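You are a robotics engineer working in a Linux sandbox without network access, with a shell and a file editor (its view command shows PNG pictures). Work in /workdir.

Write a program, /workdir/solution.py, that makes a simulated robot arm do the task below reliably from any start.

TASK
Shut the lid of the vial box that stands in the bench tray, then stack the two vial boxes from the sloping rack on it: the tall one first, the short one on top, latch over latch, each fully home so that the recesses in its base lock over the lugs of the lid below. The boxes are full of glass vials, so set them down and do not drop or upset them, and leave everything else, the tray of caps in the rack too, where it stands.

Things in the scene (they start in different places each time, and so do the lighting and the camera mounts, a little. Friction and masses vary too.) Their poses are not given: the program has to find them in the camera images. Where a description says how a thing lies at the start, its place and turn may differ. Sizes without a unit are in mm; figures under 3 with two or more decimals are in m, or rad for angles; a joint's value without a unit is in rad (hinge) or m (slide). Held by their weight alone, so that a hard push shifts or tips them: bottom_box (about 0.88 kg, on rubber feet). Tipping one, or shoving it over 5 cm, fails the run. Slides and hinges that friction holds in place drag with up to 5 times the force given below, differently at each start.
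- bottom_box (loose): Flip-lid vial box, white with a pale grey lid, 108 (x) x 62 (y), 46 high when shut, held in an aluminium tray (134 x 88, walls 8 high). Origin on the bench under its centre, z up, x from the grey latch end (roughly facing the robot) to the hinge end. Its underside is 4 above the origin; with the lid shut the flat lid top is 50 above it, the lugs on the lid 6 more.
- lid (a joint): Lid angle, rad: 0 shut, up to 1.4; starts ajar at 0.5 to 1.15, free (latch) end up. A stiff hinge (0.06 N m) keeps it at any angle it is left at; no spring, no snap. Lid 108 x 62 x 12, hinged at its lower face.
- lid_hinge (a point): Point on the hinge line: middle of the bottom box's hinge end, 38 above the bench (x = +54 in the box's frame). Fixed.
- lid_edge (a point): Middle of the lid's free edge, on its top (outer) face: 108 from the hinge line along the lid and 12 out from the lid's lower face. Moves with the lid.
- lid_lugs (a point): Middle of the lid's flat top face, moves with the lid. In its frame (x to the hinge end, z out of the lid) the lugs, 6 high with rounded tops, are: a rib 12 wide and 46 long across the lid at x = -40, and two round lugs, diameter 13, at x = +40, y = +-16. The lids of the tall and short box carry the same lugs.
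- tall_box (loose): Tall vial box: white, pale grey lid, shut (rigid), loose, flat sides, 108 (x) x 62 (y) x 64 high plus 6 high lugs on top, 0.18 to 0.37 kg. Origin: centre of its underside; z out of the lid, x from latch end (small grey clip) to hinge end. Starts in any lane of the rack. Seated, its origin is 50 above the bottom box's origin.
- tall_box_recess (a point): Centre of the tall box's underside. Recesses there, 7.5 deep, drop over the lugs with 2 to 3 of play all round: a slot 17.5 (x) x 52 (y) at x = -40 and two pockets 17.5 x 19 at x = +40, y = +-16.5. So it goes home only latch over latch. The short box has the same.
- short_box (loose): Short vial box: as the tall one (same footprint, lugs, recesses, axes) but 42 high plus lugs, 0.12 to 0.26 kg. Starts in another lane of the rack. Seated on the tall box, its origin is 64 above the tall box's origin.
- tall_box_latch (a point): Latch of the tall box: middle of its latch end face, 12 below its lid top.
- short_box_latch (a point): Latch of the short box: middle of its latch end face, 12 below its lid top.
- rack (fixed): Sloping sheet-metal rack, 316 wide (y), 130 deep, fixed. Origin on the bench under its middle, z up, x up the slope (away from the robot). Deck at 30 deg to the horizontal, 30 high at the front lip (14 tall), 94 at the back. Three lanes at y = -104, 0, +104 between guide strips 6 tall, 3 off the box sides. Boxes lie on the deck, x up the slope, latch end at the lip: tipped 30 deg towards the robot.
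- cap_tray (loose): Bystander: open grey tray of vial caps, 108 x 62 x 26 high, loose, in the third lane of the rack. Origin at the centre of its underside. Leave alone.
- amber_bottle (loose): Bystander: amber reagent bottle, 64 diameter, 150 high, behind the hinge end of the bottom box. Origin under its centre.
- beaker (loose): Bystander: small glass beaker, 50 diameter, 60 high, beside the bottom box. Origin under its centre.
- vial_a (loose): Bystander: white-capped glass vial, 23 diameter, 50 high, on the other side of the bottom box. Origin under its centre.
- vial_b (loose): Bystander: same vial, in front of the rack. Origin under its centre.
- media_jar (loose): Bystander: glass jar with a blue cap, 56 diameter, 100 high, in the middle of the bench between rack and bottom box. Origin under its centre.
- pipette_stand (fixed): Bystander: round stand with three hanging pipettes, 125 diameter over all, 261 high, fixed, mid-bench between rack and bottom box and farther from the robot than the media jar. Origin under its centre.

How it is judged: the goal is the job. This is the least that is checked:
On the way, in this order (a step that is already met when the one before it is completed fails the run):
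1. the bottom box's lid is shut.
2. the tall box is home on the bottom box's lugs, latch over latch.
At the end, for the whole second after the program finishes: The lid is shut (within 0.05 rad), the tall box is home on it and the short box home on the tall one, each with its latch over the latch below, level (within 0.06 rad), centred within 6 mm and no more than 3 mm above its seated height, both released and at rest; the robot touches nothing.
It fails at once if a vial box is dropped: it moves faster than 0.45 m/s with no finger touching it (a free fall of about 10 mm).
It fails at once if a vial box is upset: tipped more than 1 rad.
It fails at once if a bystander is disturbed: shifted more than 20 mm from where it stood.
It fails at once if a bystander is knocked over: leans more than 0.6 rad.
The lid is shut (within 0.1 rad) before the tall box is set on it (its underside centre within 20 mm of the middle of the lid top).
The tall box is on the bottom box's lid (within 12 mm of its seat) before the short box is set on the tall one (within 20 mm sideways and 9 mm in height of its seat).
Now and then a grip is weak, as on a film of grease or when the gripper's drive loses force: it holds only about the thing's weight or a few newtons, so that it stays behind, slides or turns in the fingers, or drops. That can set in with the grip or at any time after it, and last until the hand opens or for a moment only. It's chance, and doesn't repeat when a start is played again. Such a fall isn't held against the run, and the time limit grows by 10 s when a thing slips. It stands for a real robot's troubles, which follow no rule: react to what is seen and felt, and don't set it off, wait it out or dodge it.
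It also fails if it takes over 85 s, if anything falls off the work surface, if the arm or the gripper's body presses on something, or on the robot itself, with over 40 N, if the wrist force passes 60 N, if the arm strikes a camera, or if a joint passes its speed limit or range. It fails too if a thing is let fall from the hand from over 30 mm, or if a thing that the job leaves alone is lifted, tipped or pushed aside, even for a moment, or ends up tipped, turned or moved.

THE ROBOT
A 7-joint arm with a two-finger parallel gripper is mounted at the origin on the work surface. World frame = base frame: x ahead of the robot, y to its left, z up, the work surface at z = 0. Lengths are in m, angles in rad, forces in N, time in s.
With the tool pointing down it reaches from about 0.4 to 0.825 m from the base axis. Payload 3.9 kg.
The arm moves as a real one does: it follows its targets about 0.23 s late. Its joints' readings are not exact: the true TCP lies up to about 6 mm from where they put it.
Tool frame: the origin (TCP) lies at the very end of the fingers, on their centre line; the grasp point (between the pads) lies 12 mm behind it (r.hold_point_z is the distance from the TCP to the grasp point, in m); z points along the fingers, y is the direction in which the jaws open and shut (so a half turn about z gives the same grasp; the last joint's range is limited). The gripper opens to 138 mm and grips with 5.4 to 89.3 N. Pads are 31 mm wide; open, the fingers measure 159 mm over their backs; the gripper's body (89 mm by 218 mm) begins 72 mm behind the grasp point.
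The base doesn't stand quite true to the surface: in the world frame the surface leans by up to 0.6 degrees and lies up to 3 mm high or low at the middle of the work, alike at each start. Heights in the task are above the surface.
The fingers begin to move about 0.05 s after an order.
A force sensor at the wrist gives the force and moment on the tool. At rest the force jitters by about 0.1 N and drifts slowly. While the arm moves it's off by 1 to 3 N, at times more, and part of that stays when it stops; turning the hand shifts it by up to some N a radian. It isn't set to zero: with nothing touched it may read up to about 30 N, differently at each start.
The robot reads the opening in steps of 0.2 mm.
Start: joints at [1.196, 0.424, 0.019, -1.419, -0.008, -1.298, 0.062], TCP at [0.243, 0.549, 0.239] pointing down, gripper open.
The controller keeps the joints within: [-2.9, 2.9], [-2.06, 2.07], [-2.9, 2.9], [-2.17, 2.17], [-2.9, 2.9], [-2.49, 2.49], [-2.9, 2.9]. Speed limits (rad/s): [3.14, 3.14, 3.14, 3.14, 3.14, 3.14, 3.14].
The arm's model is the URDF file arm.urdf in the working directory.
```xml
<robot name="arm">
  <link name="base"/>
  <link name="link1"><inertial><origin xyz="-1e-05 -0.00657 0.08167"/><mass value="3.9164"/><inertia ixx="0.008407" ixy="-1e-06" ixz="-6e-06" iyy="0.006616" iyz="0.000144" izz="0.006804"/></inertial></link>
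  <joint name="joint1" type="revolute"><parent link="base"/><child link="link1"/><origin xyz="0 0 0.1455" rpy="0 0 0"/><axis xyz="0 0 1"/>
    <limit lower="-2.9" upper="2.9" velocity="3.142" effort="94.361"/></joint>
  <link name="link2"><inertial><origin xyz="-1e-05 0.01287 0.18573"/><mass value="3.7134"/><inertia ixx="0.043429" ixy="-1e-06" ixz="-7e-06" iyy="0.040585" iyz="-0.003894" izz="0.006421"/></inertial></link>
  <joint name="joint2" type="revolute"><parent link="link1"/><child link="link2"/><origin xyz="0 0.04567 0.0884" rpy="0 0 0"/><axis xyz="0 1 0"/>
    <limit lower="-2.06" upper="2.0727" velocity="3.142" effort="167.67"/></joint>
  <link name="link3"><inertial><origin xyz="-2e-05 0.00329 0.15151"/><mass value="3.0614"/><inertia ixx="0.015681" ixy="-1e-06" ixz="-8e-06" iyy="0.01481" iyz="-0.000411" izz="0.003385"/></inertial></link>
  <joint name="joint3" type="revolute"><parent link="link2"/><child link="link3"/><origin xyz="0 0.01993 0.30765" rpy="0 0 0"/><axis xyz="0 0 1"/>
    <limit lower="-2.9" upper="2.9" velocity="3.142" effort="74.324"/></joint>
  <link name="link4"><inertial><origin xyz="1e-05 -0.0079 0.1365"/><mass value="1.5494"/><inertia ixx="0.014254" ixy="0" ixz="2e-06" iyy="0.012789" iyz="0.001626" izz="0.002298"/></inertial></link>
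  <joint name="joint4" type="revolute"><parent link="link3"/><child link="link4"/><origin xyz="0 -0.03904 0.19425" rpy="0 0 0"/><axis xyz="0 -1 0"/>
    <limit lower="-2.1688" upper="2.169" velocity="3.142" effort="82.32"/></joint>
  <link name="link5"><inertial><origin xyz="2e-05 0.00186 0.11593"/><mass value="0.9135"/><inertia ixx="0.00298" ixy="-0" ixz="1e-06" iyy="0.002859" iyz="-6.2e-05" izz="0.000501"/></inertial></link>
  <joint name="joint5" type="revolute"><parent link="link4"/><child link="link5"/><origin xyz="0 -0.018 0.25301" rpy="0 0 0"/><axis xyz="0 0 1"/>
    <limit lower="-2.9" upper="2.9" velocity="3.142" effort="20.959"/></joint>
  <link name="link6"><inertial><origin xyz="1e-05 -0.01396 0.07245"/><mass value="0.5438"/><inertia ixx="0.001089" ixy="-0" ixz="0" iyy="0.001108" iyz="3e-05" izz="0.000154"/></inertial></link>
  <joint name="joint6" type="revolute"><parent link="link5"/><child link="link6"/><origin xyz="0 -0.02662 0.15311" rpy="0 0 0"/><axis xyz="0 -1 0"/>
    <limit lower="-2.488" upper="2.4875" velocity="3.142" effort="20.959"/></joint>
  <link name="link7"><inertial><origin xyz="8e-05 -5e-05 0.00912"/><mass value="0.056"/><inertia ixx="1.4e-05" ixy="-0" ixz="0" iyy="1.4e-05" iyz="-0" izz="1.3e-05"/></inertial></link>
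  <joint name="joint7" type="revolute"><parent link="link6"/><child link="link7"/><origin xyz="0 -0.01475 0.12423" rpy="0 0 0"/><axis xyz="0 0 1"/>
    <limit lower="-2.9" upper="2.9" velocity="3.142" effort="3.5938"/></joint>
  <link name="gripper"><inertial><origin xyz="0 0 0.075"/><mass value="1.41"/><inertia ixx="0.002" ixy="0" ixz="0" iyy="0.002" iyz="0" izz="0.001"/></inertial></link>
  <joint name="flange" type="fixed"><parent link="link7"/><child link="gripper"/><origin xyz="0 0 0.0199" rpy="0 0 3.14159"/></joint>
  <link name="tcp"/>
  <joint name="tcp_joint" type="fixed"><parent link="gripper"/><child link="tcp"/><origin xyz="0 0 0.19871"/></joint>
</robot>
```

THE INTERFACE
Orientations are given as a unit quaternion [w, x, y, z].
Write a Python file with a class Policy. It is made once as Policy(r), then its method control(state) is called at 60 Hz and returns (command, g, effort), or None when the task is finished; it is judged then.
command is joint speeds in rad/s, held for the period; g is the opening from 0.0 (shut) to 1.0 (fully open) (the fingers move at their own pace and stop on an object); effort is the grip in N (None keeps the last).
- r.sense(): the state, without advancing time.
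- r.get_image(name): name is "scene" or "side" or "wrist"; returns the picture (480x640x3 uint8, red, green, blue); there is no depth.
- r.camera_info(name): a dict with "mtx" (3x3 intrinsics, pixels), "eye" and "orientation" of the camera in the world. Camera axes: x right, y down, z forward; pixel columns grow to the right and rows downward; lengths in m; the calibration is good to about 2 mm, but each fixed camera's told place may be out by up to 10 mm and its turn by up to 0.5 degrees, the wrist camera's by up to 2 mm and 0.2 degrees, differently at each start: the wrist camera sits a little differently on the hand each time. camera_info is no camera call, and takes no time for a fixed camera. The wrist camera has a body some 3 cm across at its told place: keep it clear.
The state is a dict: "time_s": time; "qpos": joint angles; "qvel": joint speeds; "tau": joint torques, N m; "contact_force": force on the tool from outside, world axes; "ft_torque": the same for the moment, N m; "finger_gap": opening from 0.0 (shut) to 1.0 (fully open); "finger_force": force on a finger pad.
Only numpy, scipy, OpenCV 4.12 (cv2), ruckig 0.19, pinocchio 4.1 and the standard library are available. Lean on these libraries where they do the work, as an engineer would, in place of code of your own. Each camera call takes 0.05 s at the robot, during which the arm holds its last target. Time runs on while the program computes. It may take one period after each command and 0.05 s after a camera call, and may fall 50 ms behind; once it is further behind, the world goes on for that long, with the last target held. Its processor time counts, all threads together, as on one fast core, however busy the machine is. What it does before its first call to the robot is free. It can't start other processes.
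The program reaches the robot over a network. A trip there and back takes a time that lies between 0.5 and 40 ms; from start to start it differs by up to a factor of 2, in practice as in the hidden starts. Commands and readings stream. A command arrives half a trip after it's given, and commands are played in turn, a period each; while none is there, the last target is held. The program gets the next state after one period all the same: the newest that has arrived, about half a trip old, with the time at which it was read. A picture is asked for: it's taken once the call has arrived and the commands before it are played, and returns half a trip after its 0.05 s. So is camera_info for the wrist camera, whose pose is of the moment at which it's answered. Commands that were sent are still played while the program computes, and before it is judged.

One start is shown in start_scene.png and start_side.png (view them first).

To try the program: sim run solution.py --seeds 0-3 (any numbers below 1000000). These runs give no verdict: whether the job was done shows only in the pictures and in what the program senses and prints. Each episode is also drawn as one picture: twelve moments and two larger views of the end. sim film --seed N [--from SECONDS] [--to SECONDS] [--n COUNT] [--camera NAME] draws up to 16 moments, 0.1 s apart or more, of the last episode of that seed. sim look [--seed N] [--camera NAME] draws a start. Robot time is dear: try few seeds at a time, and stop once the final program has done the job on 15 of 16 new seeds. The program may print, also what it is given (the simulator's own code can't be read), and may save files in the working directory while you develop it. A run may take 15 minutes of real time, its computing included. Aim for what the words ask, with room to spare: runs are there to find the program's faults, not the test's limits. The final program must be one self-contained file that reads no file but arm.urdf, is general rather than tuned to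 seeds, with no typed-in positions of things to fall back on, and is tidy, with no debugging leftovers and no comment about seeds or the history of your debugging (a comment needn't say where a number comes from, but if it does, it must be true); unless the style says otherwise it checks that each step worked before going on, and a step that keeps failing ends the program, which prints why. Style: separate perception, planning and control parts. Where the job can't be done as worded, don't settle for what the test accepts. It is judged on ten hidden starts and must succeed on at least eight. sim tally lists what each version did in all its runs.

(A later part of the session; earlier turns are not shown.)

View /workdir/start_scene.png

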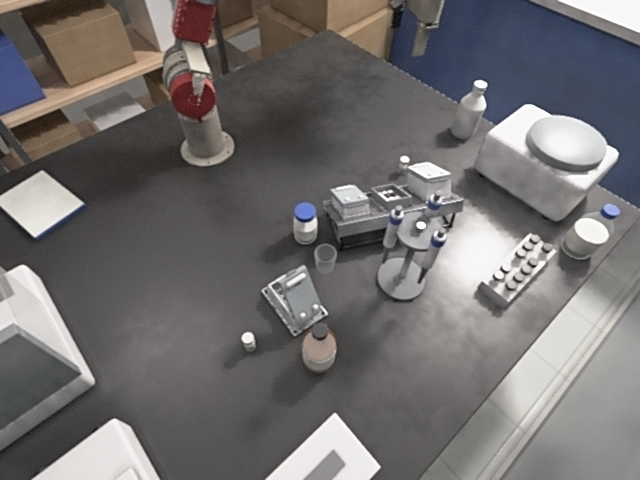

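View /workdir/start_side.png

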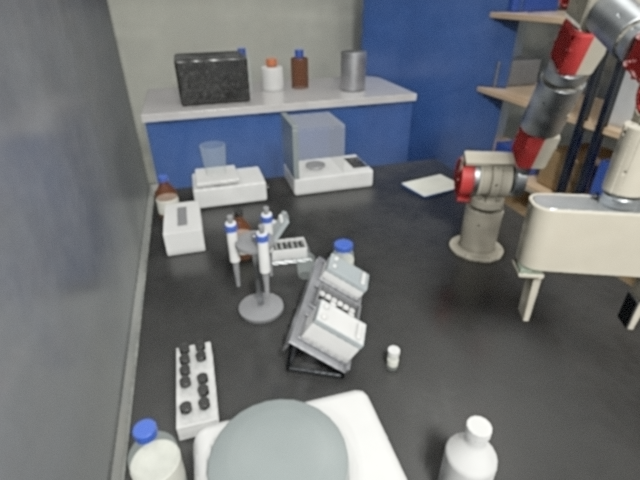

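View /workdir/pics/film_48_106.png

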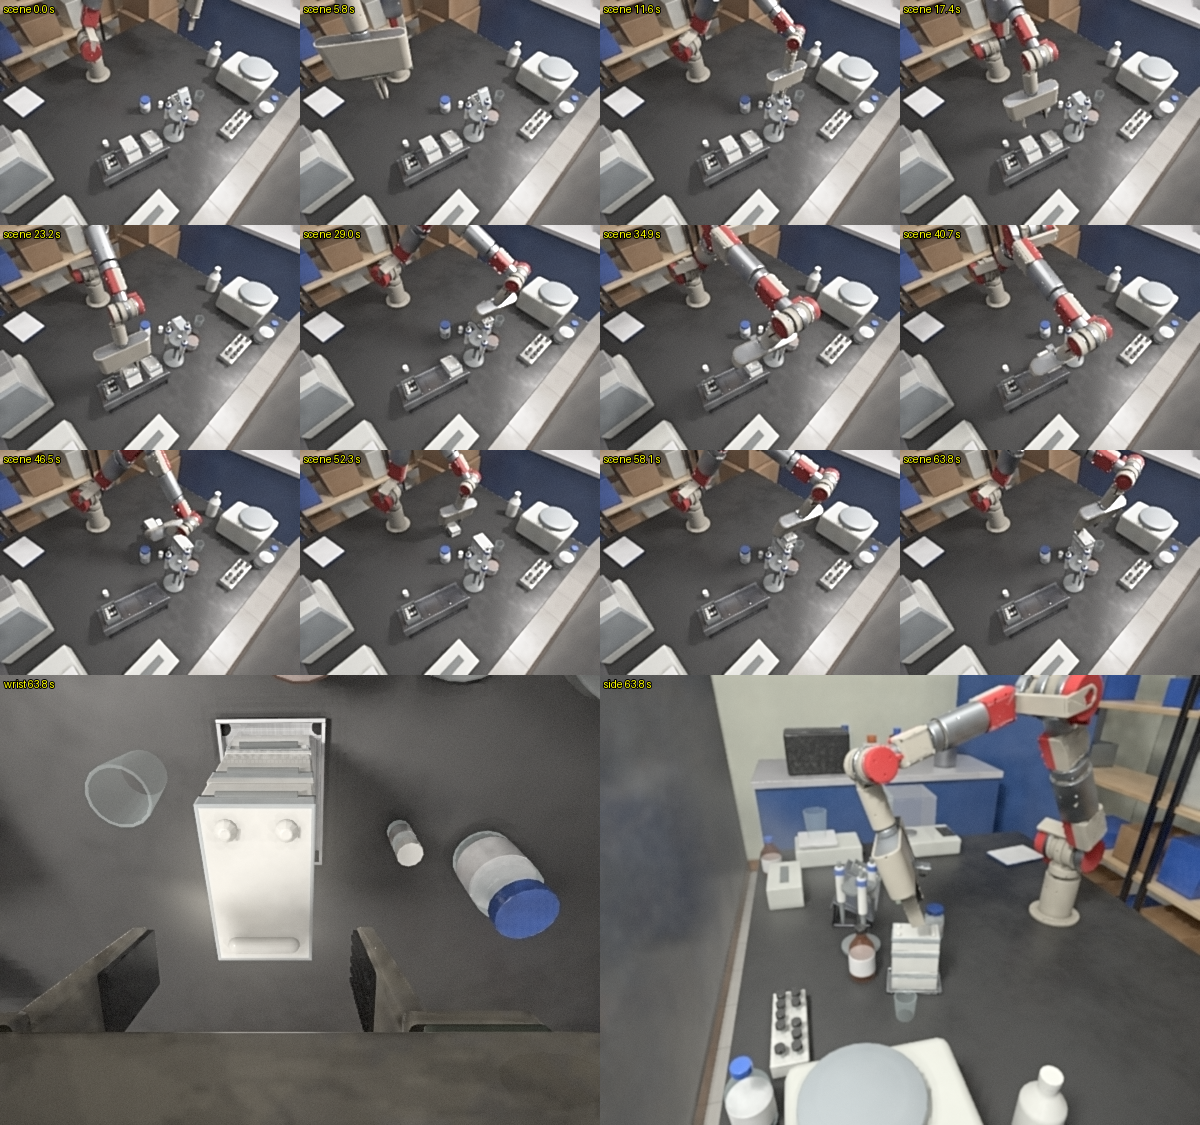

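```bash
cd /workdir && sim film --seed 106 --from 35 --to 50 --n 16 --camera side; python3 - <<'E'
import cv2,numpy as np
ims=[cv2.resize(cv2.imread(f'pics/film_48_{s}.png')[675:],None,fx=0.75,fy=0.75,interpolation=cv2.INTER_AREA) for s in range(100,108)]
for s,i in zip(range(100,108),ims): cv2.putText(i,str(s),(10,40),0,1,(0,255,255),2)
cv2.imwrite('m.png',np.vstack([np.hstack(ims[i:i+2]) for i in range(0,8,2)]))
E
```

View /workdir/m.png

```text
picture: /workdir/pics/part_2_106.png
```

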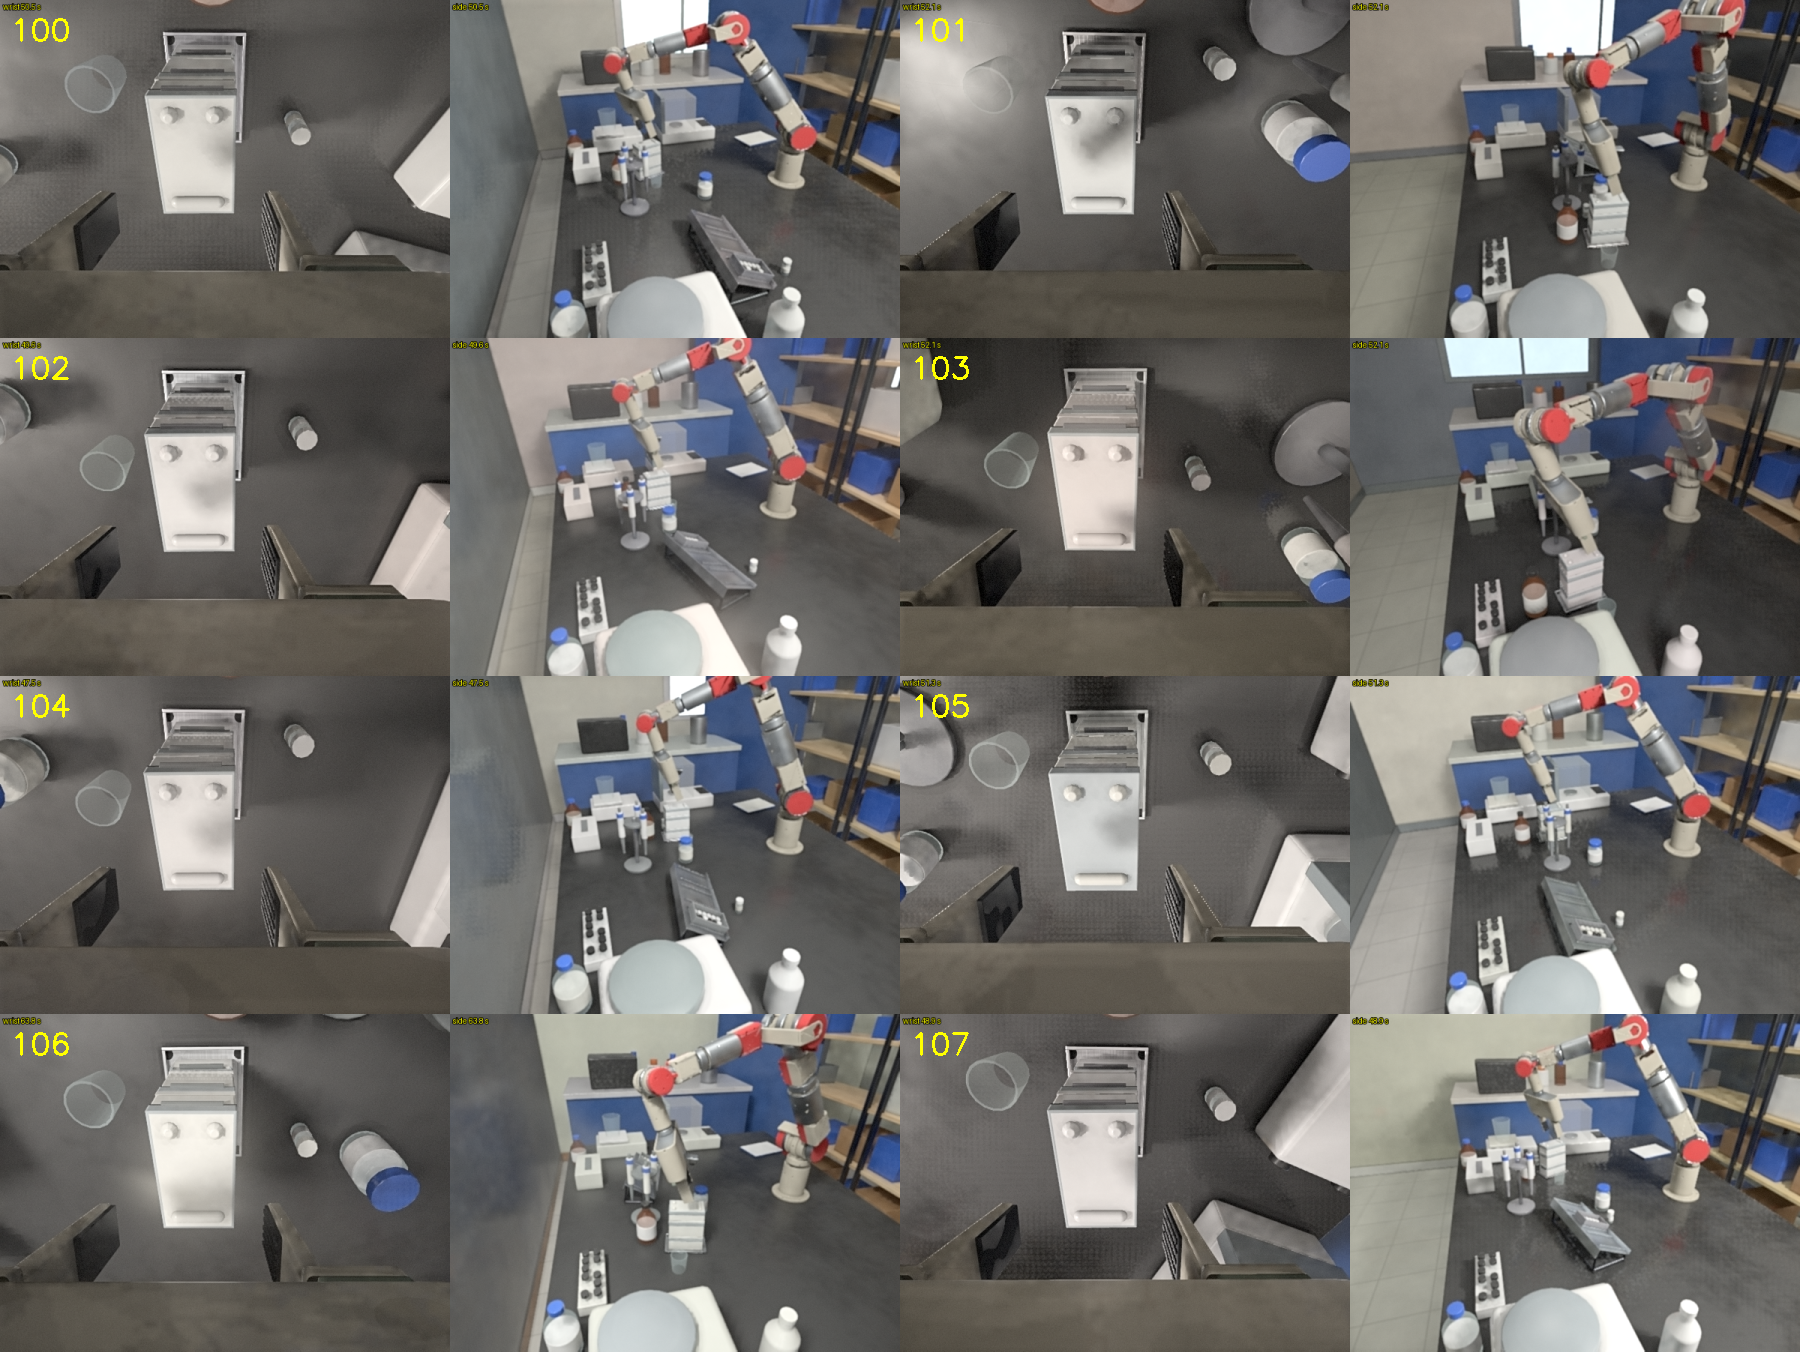

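View /workdir/pics/part_2_106.png

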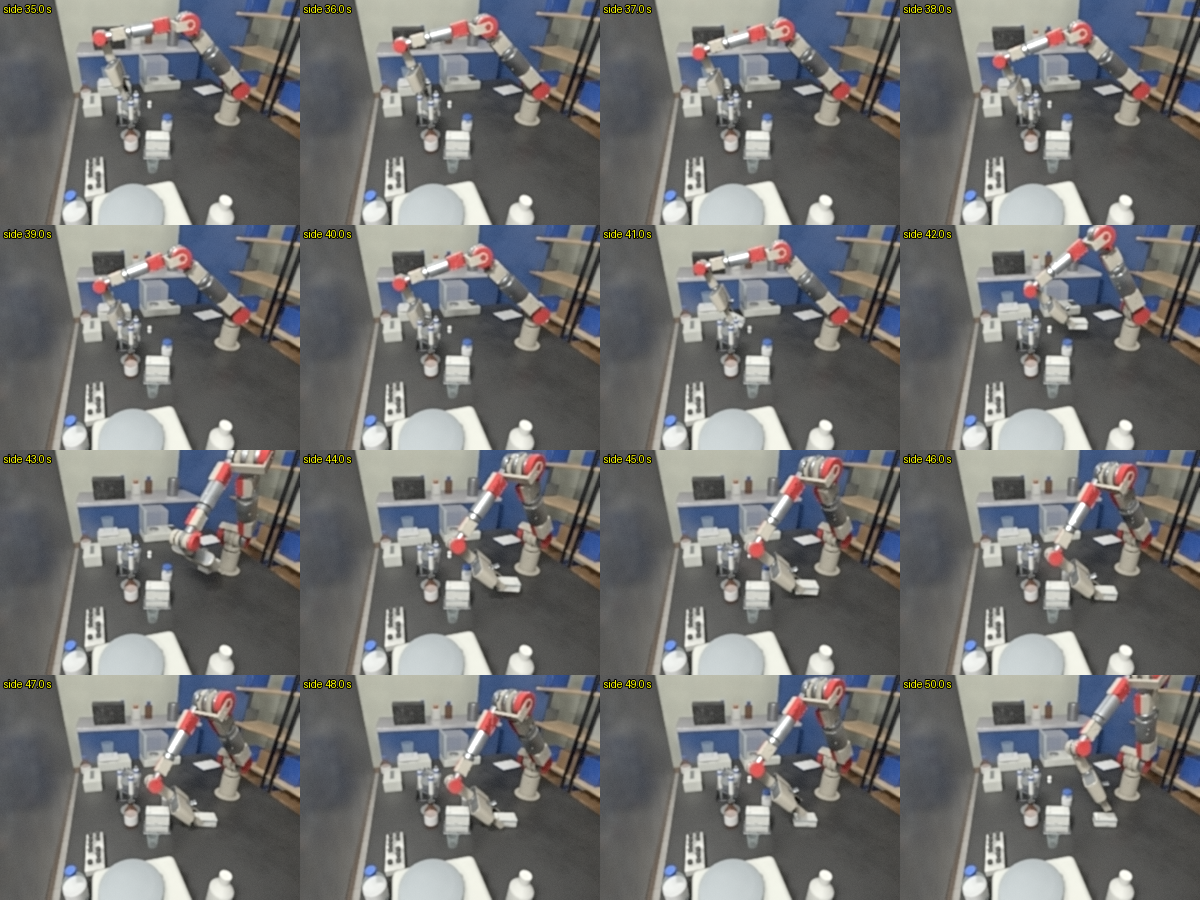

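```bash
cd /workdir && sim run solution.py --seeds 108-115 2>&1 | tee dev/final2.log | grep -v "holding\|surveyed\|printed"
```

```bash
cd /workdir && sim film --seed 106 --from 0 --to 63.8 --n 2 --camera scene; python3 -c "
import cv2,glob,os
f=max(glob.glob('pics/part_*'),key=os.path.getmtime);print(f,cv2.imread(f).shape)"
```

```text
seed 108: ran (50.83 s, 1.44 s of it while the program computed)
  peaks (forces smoothed over 0.04 s; joint_speed as a share of its limit): {'wrist_N': 15.72, 'joint_speed': 0.41}
     14.3 s  the lid is shut
     30.6 s  the tall box is home
     49.5 s  the short box is home
seed 109: ran (53.54 s, 1.36 s of it while the program computed)
  peaks (forces smoothed over 0.04 s; joint_speed as a share of its limit): {'wrist_N': 17.01, 'joint_speed': 0.38}
     15.0 s  the lid is shut
     34.6 s  the tall box is home
     52.2 s  the short box is home
seed 110: ran (51.7 s, 1.48 s of it while the program computed)
  peaks (forces smoothed over 0.04 s; joint_speed as a share of its limit): {'wrist_N': 18.46, 'joint_speed': 0.4}
     16.1 s  the lid is shut
     32.9 s  the tall box is home
     50.3 s  the short box is home
seed 111: ran (67.18 s, 1.92 s of it while the program computed)
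  peaks (forces smoothed over 0.04 s; joint_speed as a share of its limit): {'wrist_N': 17.21, 'joint_speed': 0.5}
     14.9 s  the lid is shut
     25.7 s  tall box: the grip is too weak to carry it
     41.6 s  the tall box is home
     51.6 s  short box: the grip is too weak to carry it
     65.8 s  the short box is home
seed 112: ran (49.85 s, 1.51 s of it while the program computed)
  peaks (forces smoothed over 0.04 s; joint_speed as a share of its limit): {'wrist_N': 21.1, 'joint_speed': 0.4}
     14.4 s  the lid is shut
     30.0 s  the tall box is home
     48.5 s  the short box is home
seed 113: ran (49.13 s, 1.4 s of it while the program computed)
  peaks (forces smoothed over 0.04 s; joint_speed as a share of its limit): {'wrist_N': 19.59, 'joint_speed': 0.37}
     14.6 s  the lid is shut
     30.5 s  the tall box is home
     47.8 s  the short box is home
seed 114: ran (46.13 s, 1.27 s of it while the program computed)
  peaks (forces smoothed over 0.04 s; joint_speed as a share of its limit): {'wrist_N': 17.14, 'joint_speed': 0.4}
     14.4 s  the lid is shut
     29.8 s  the tall box is home
     44.8 s  the short box is home
seed 115: ran (51.82 s, 1.34 s of it while the program computed)
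  peaks (forces smoothed over 0.04 s; joint_speed as a share of its limit): {'wrist_N': 25.3, 'joint_speed': 0.46}
     14.3 s  the lid is shut
     30.3 s  the tall box is home
     50.5 s  the short box is home
seed 108 drawn, picture: /workdir/pics/film_56_108.png
seed 109 drawn, picture: /workdir/pics/film_56_109.png
seed 110 drawn, picture: /workdir/pics/film_56_110.png
seed 111 drawn, picture: /workdir/pics/film_56_111.png
seed 112 drawn, picture: /workdir/pics/film_56_112.png
seed 113 drawn, picture: /workdir/pics/film_56_113.png
seed 114 drawn, picture: /workdir/pics/film_56_114.png
seed 115 drawn, picture: /workdir/pics/film_56_115.png
8 run
```

```text
picture: /workdir/pics/part_3_106.png
pics/part_3_106.png (450, 1200, 3)
```

```bash
cd /workdir && cat > dev/fin.py <<'E'
import cv2,numpy as np,subprocess,re
log=open('dev/final1.log').read()+open('dev/final2.log').read()
ends={int(s):float(t) for s,t in re.findall(r'seed (\d+): ran \(([\d.]+)',log)}
for name,seeds in (('ba1',range(100,108)),('ba2',range(108,116))):
    tiles=[]
    for s in seeds:
        out=subprocess.run(f'sim film --seed {s} --from 0 --to {ends[s]-0.05:.2f} --n 2 --camera scene',shell=True,capture_output=True,text=True).stdout
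        im=cv2.imread(out.split()[-1]); a,b=(cv2.cvtColor(x,cv2.COLOR_BGR2GRAY) for x in (im[:,:600],im[:,600:]))
        t=np.dstack([b,b,a])[110:390,140:500]; t=cv2.resize(t,None,fx=1.6,fy=1.6,interpolation=cv2.INTER_CUBIC)
        cv2.putText(t,str(s),(5,30),0,1,(0,255,255),2); tiles.append(t)
    tiles.append(tiles[0]*0)
    cv2.imwrite(name+'.png',np.vstack([np.hstack(tiles[i:i+3]) for i in (0,3,6)]))
ims=[cv2.resize(cv2.imread(f'pics/film_56_{s}.png')[675:],None,fx=0.75,fy=0.75,interpolation=cv2.INTER_AREA) for s in range(108,116)]
for s,i in zip(range(108,116),ims): cv2.putText(i,str(s),(10,40),0,1,(0,255,255),2)
cv2.imwrite('m.png',np.vstack([np.hstack(ims[i:i+2]) for i in range(0,8,2)]))
E
python3 dev/fin.py; grep -A12 'seed 11[15]: ran' dev/final2.log
```

View /workdir/m.png

View /workdir/ba1.png

View /workdir/ba2.png

```text
seed 111: ran (67.18 s, 1.92 s of it while the program computed)
  peaks (forces smoothed over 0.04 s; joint_speed as a share of its limit): {'wrist_N': 17.21, 'joint_speed': 0.5}
  printed:
      7.3 s  surveyed; the lid is open by 0.58 rad
     14.9 s  the lid is shut
     25.7 s  tall box: the grip is too weak to carry it
     29.9 s  holding the tall box
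     41.6 s  the tall box is home
     51.6 s  short box: the grip is too weak to carry it
     55.9 s  holding the short box
     65.8 s  the short box is home
seed 112: ran (49.85 s, 1.51 s of it while the program computed)
  peaks (forces smoothed over 0.04 s; joint_speed as a share of its limit): {'wrist_N': 21.1, 'joint_speed': 0.4}
--
seed 115: ran (51.82 s, 1.34 s of it while the program computed)
  peaks (forces smoothed over 0.04 s; joint_speed as a share of its limit): {'wrist_N': 25.3, 'joint_speed': 0.46}
  printed:
      7.3 s  surveyed; the lid is open by 0.60 rad
     14.3 s  the lid is shut
     21.1 s  holding the tall box
     30.3 s  the tall box is home
     40.9 s  holding the short box
     50.5 s  the short box is home
seed 108 drawn, picture: /workdir/pics/film_56_108.png
seed 109 drawn, picture: /workdir/pics/film_56_109.png
seed 110 drawn, picture: /workdir/pics/film_56_110.png
seed 111 drawn, picture: /workdir/pics/film_56_111.png
```

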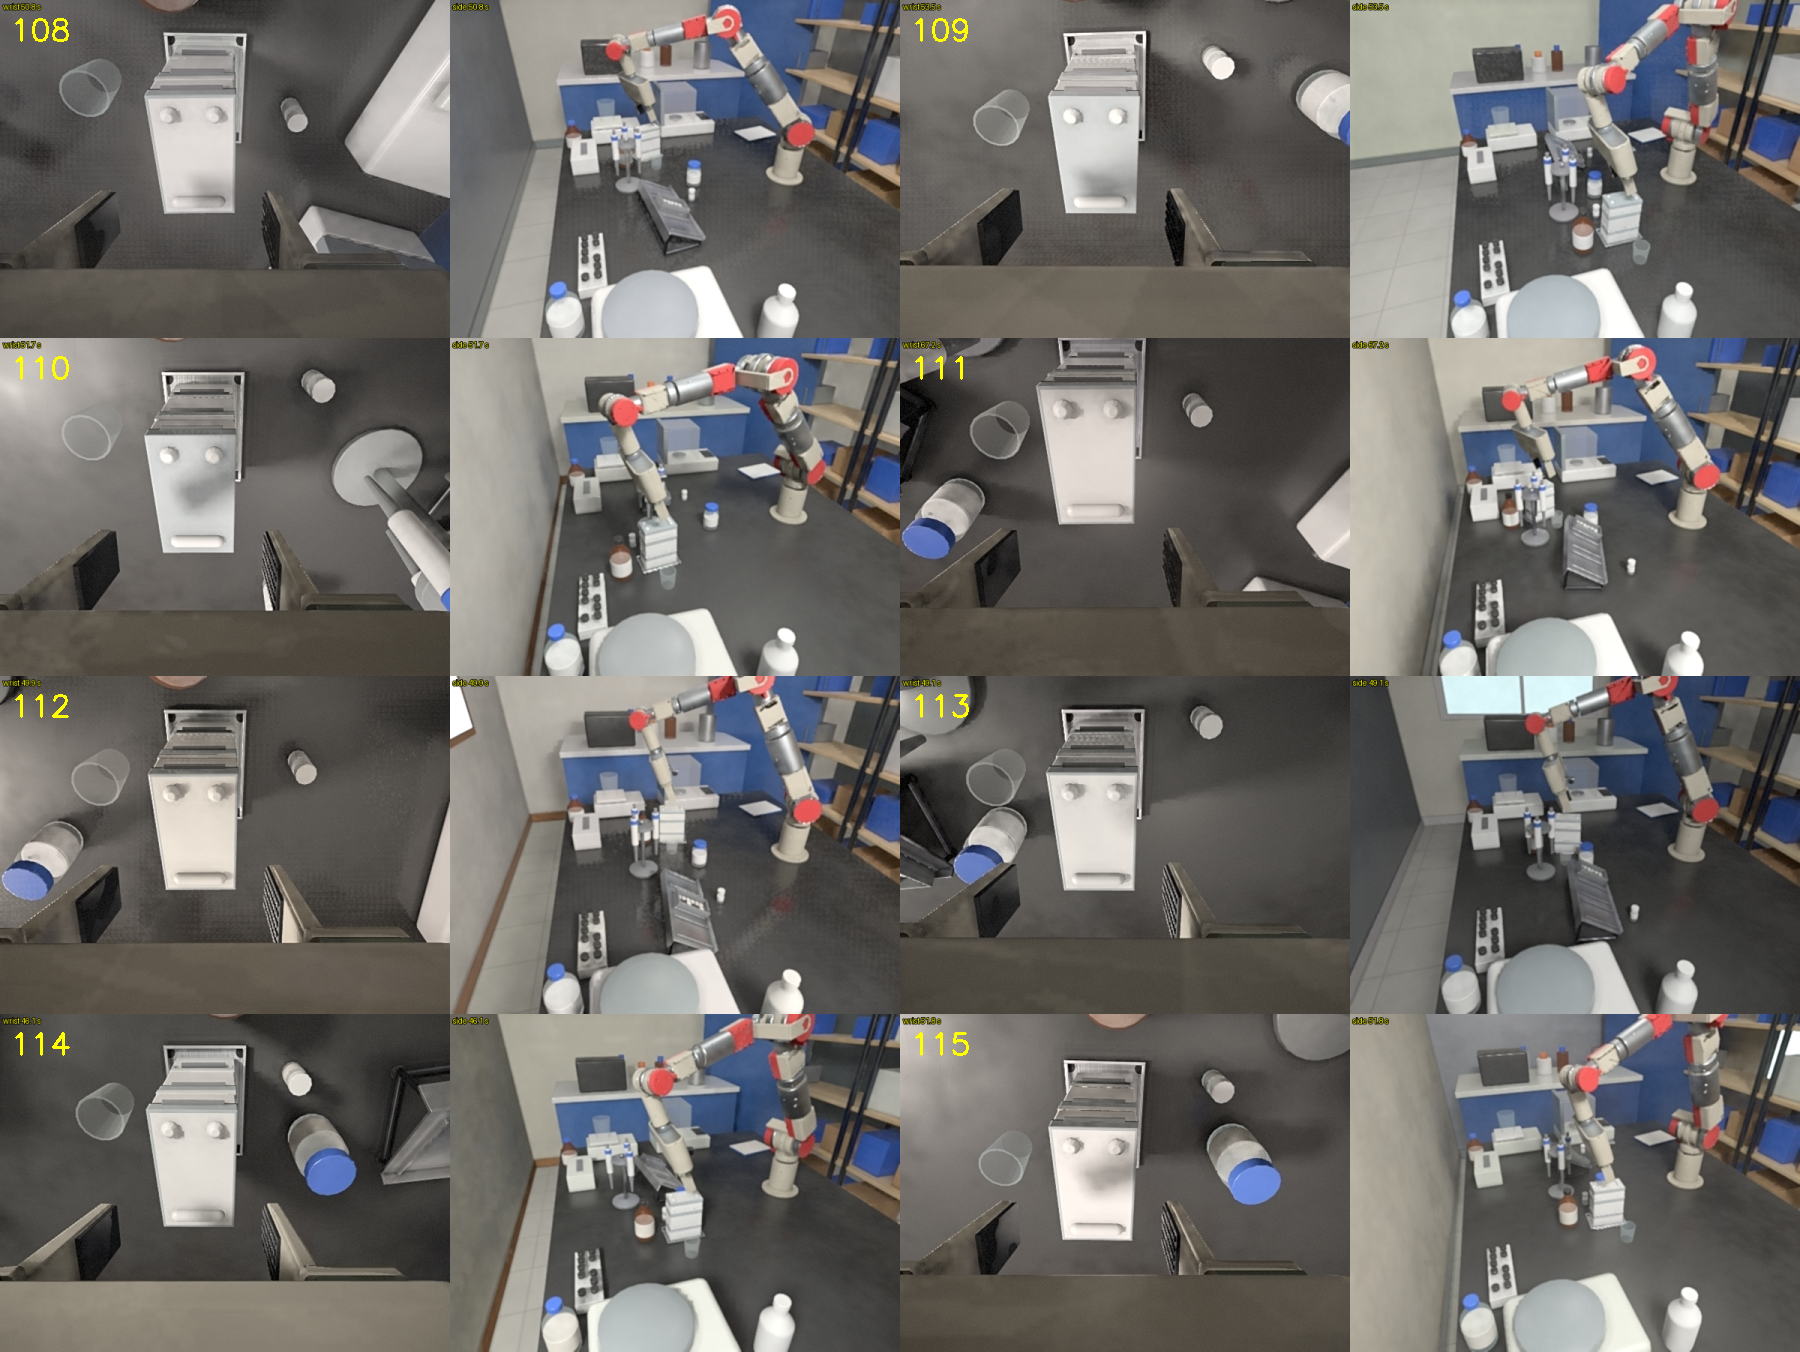

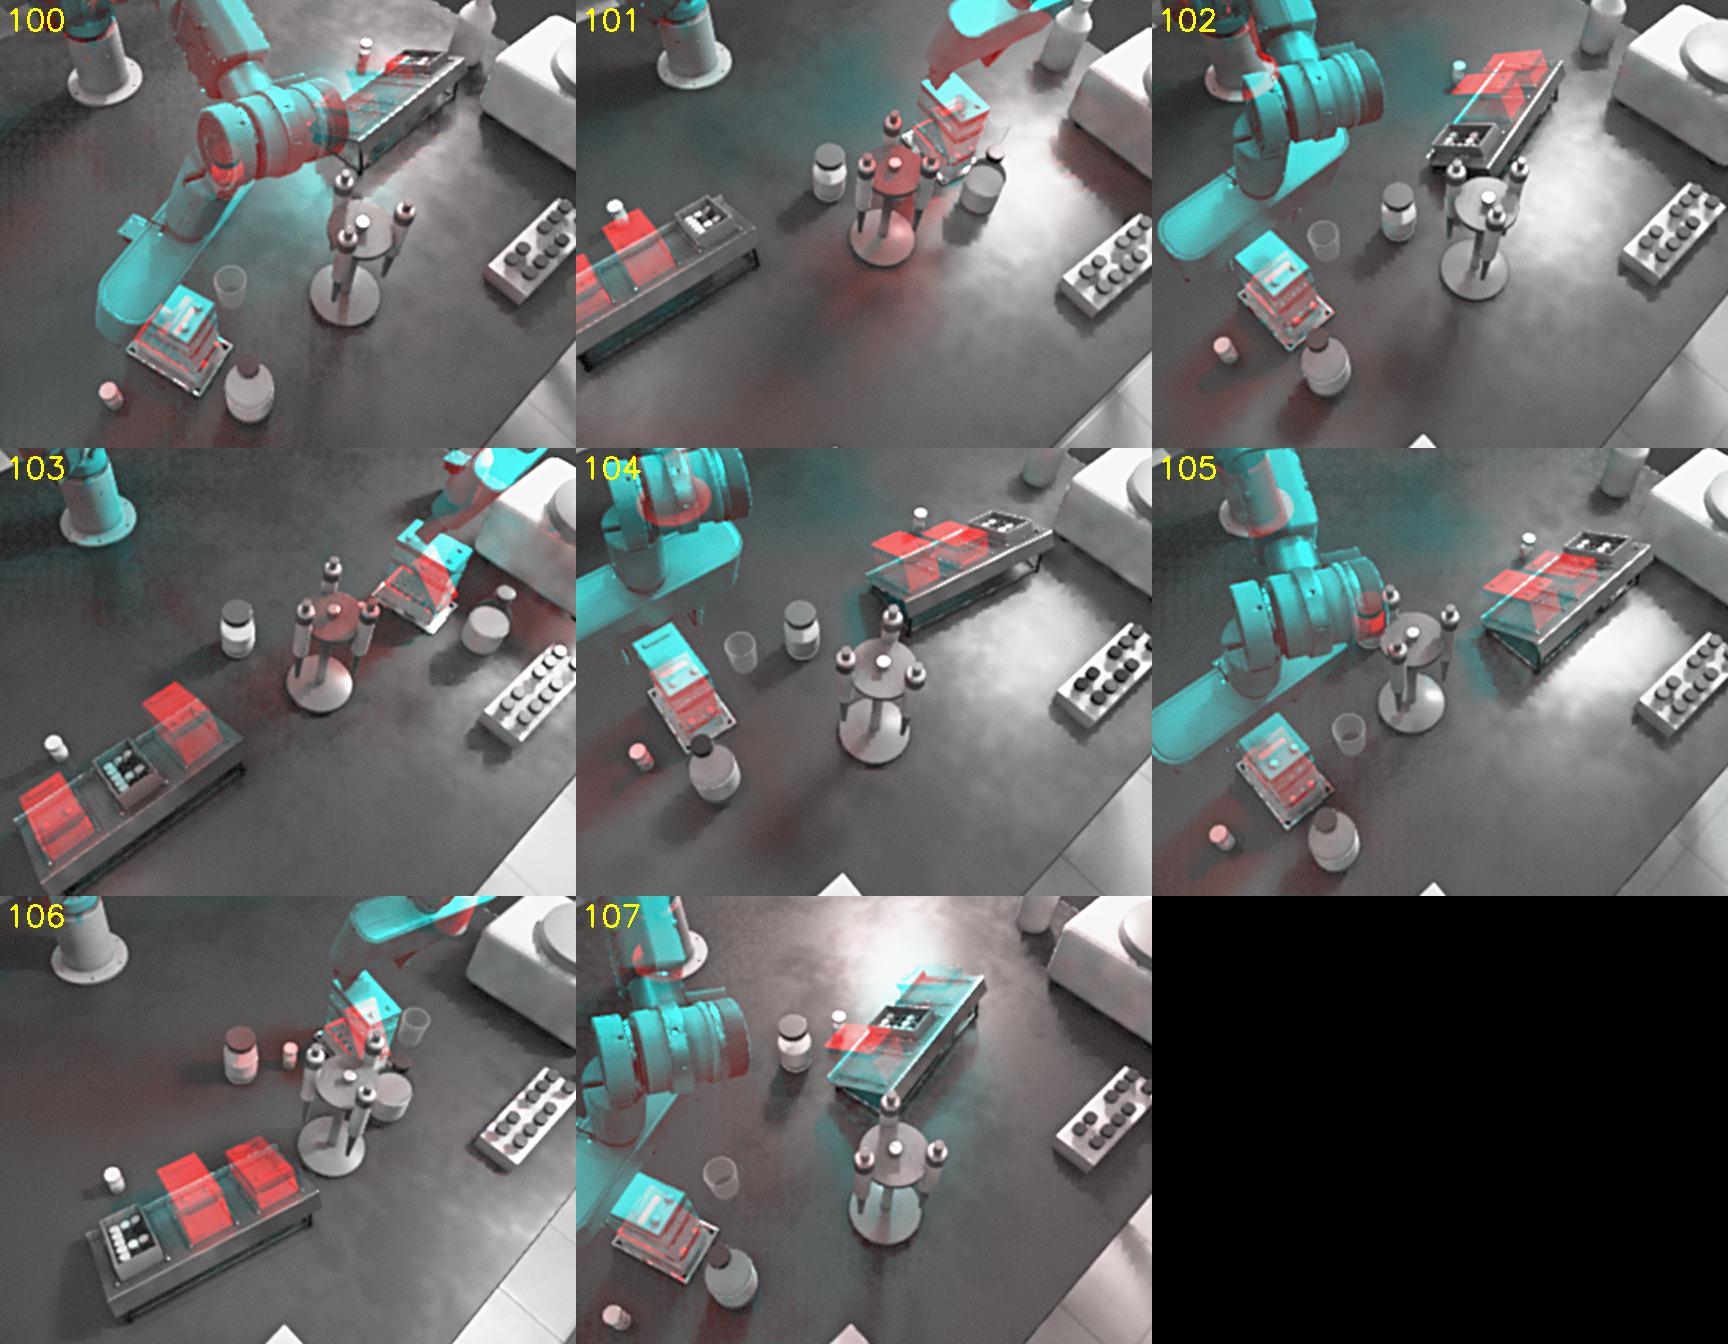

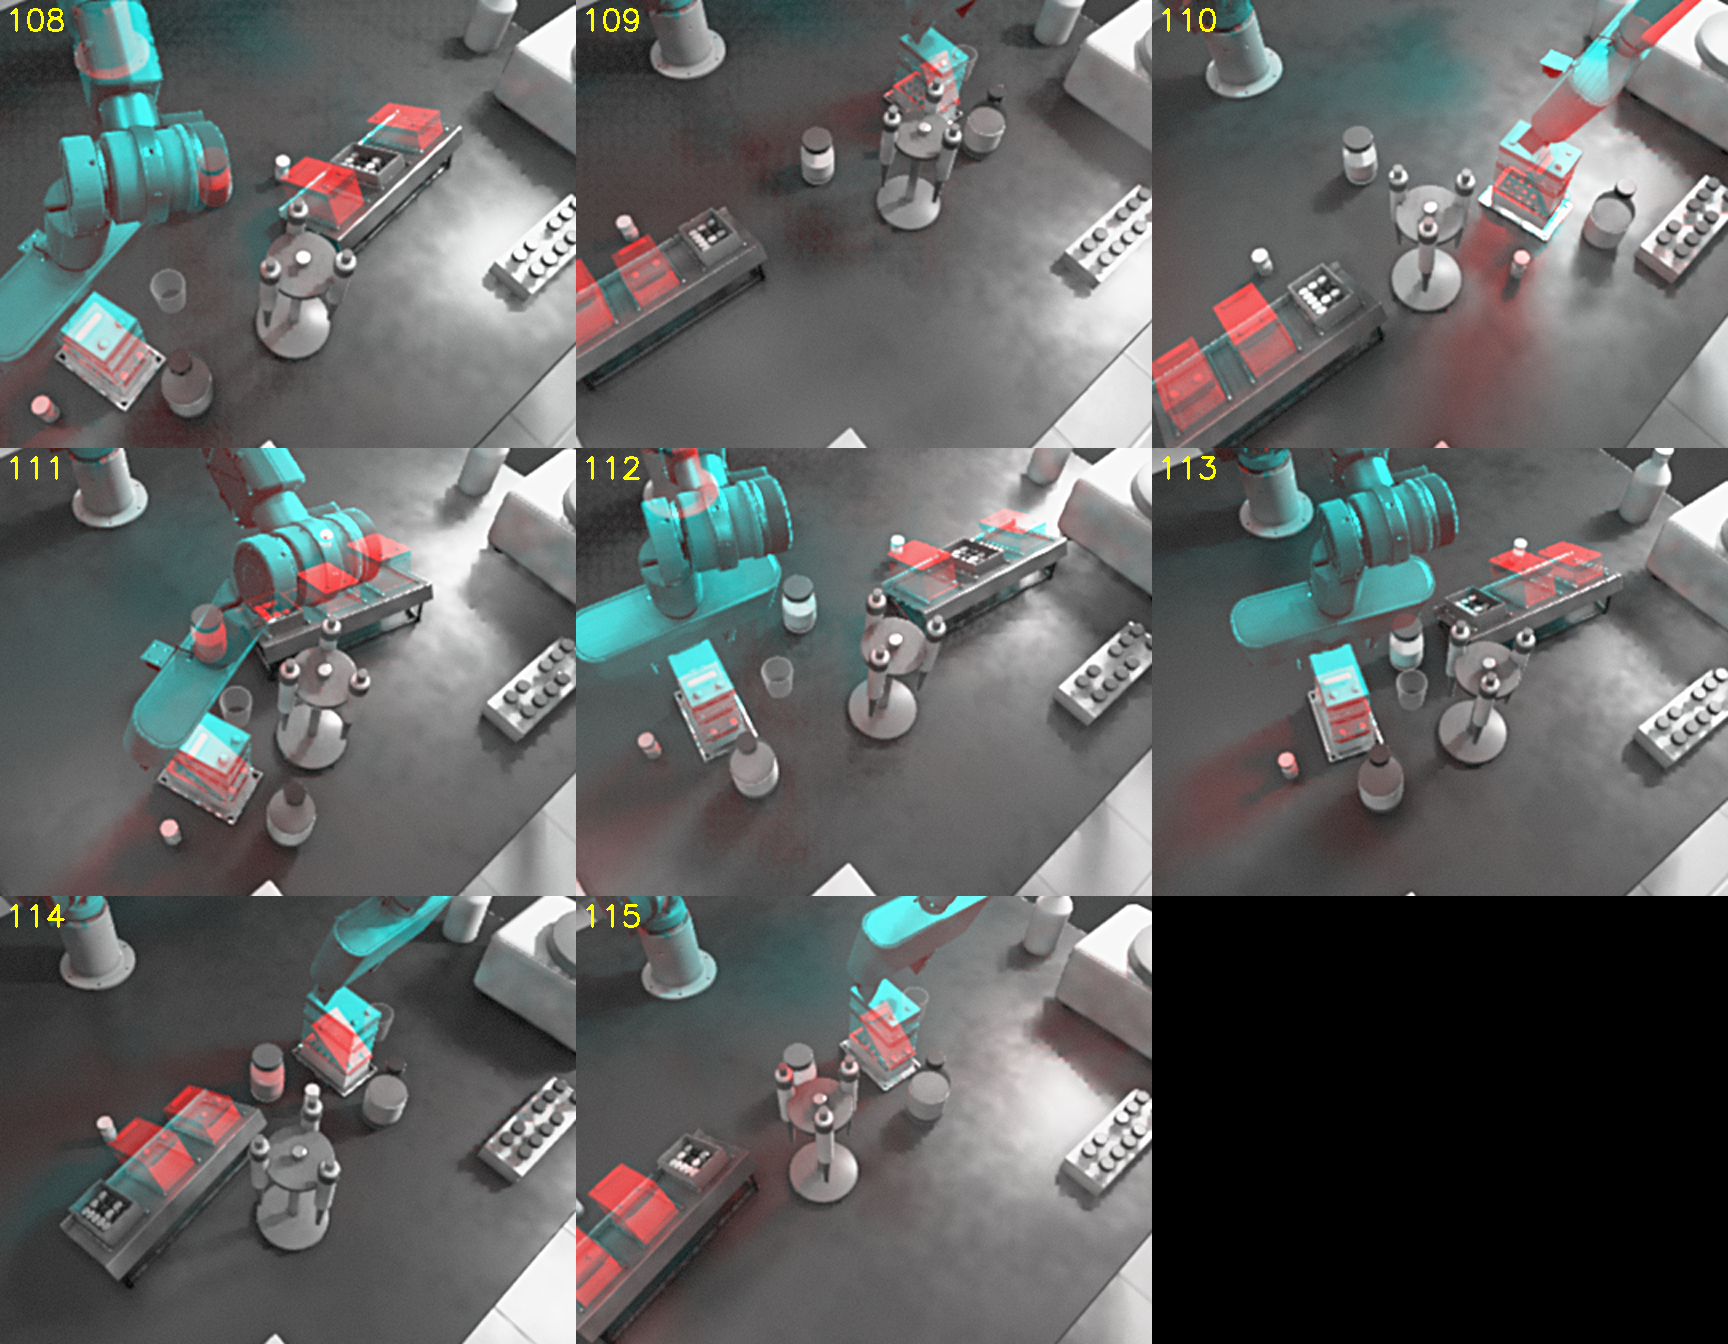

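```bash
cd /workdir && a=$(sim film --seed 111 --from 19 --to 66 --n 16 --camera wrist | awk '{print $2}'); b=$(sim film --seed 115 --from 31 --to 46 --n 16 --camera scene | awk '{print $2}'); cp $a a.png; cp $b b.png; sim tally | tail -15; md5sum solution.py
```

View /workdir/a.png

View /workdir/b.png

```text
versions 1-2: 5 runs
version 3, dev/dbg.py: 1 runs, on seeds 1; peak wrist force 18 N, highest fall 0 mm, largest shift of a thing to be left alone 0 mm
version 4, dev/dbg.py: 4 runs, on seeds 2-5; peak wrist force 18 N, highest fall 0 mm, largest shift of a thing to be left alone 0 mm
version 5, dev/dbg.py: 6 runs, on seeds 5-10; peak wrist force 21 N, highest fall 12 mm, largest shift of a thing to be left alone 0 mm
version 6, dev/dbg_drop.py: 1 runs, on seeds 3; peak wrist force 18 N, highest fall 57 mm, largest shift of a thing to be left alone 0 mm
version 7, dev/dbg_drop.py: 1 runs, on seeds 3; peak wrist force 18 N, highest fall 62 mm, largest shift of a thing to be left alone 0 mm
version 8, dev/dbg_turn.py: 1 runs, on seeds 9; peak wrist force 17 N, highest fall 0 mm, largest shift of a thing to be left alone 0 mm
version 9, dev/dbg_drop.py: 2 runs, on seeds 11-12; peak wrist force 21 N, highest fall 97 mm, largest shift of a thing to be left alone 22 mm
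version 10, dev/dbg.py: 8 runs, on seeds 11-18; peak wrist force 22 N, highest fall 4 mm, largest shift of a thing to be left alone 0 mm
version 11, dev/handpics.py: 1 runs, on seeds 17; peak wrist force 4 N, highest fall 0 mm, largest shift of a thing to be left alone 0 mm
version 12, dev/dbg.py: 2 runs, on seeds 17-18; peak wrist force 17 N, highest fall 0 mm, largest shift of a thing to be left alone 0 mm
version 13, dev/dbg.py: 8 runs, on seeds 19-26; peak wrist force 24 N, highest fall 0 mm, largest shift of a thing to be left alone 0 mm
version 14, solution.py as it stands: 16 runs, on seeds 100-115; peak wrist force 25 N, highest fall 0 mm, largest shift of a thing to be left alone 0 mm
2bba2e36a18b20fd8af63a86f85aeb73  solution.py
```

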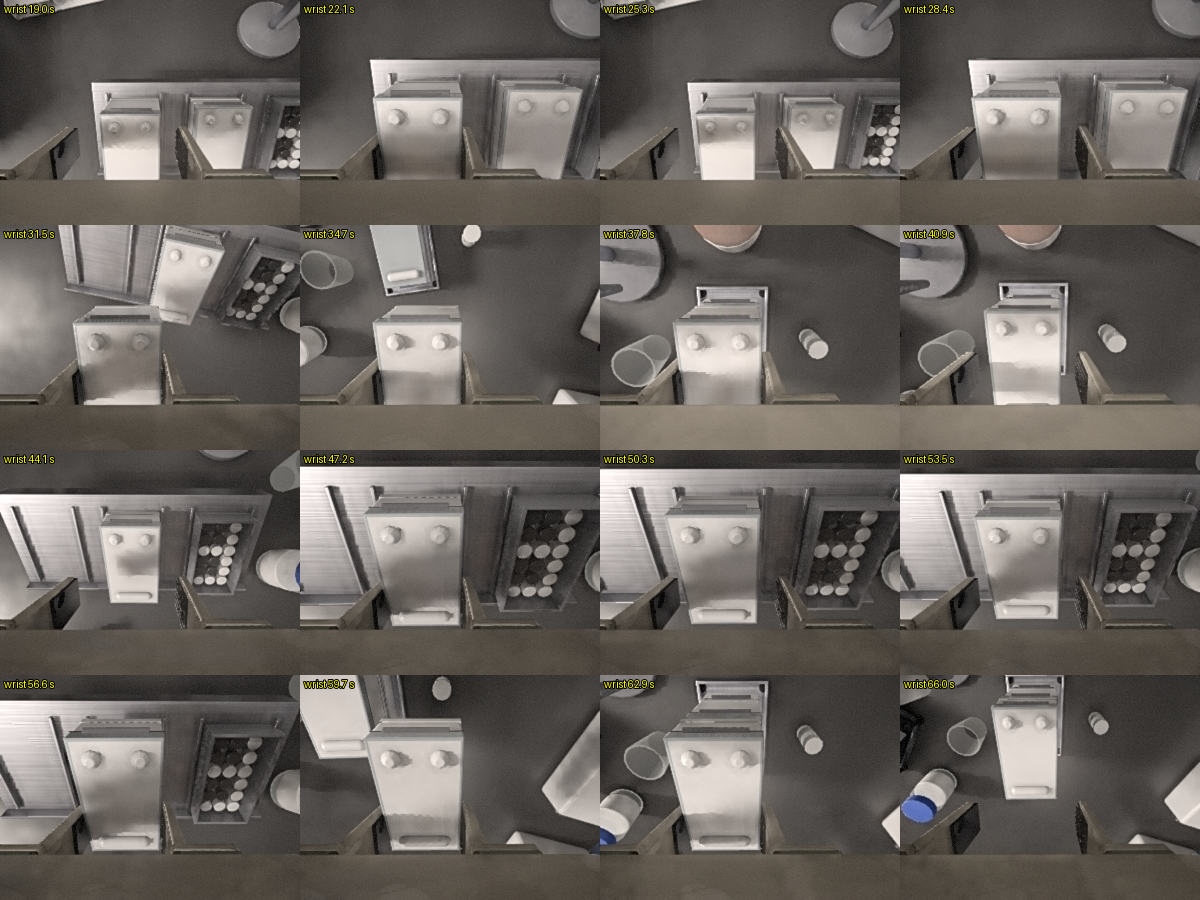

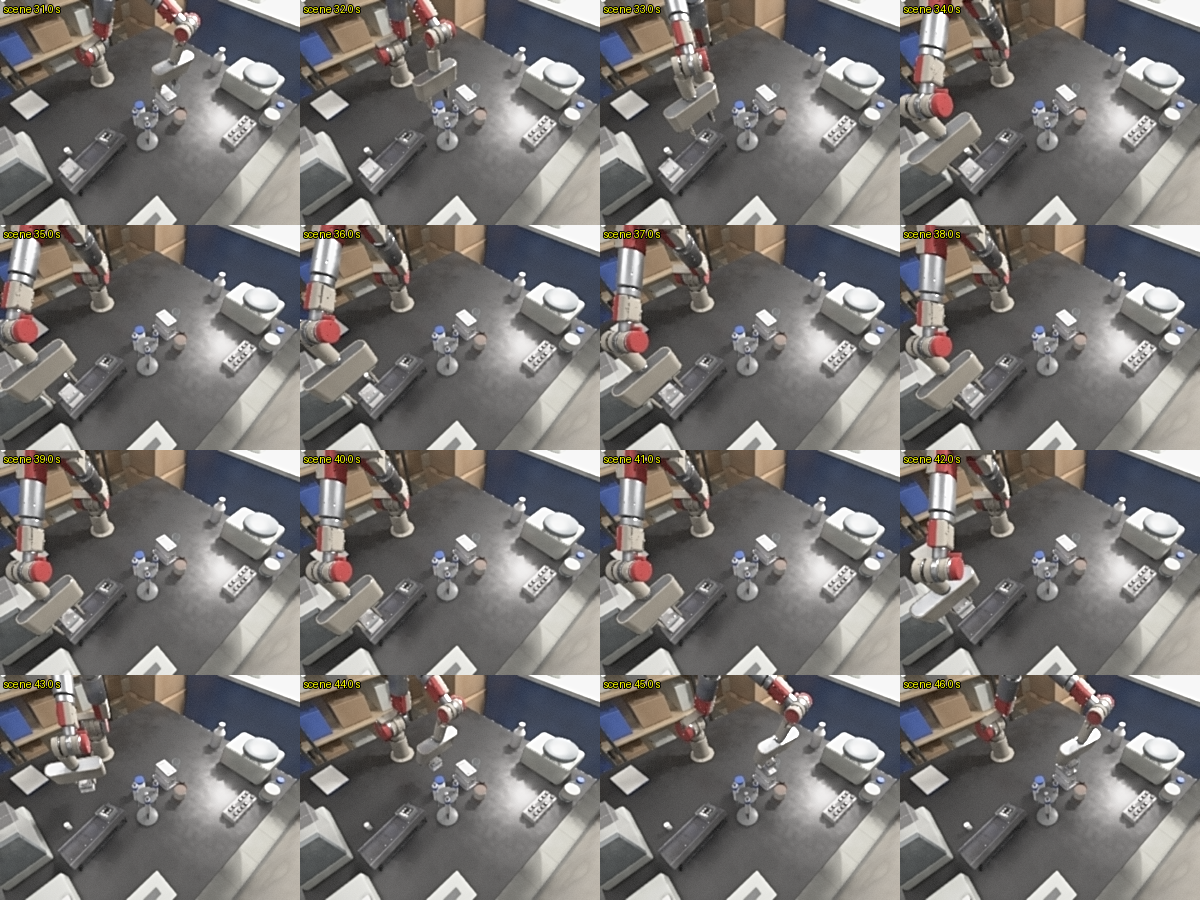

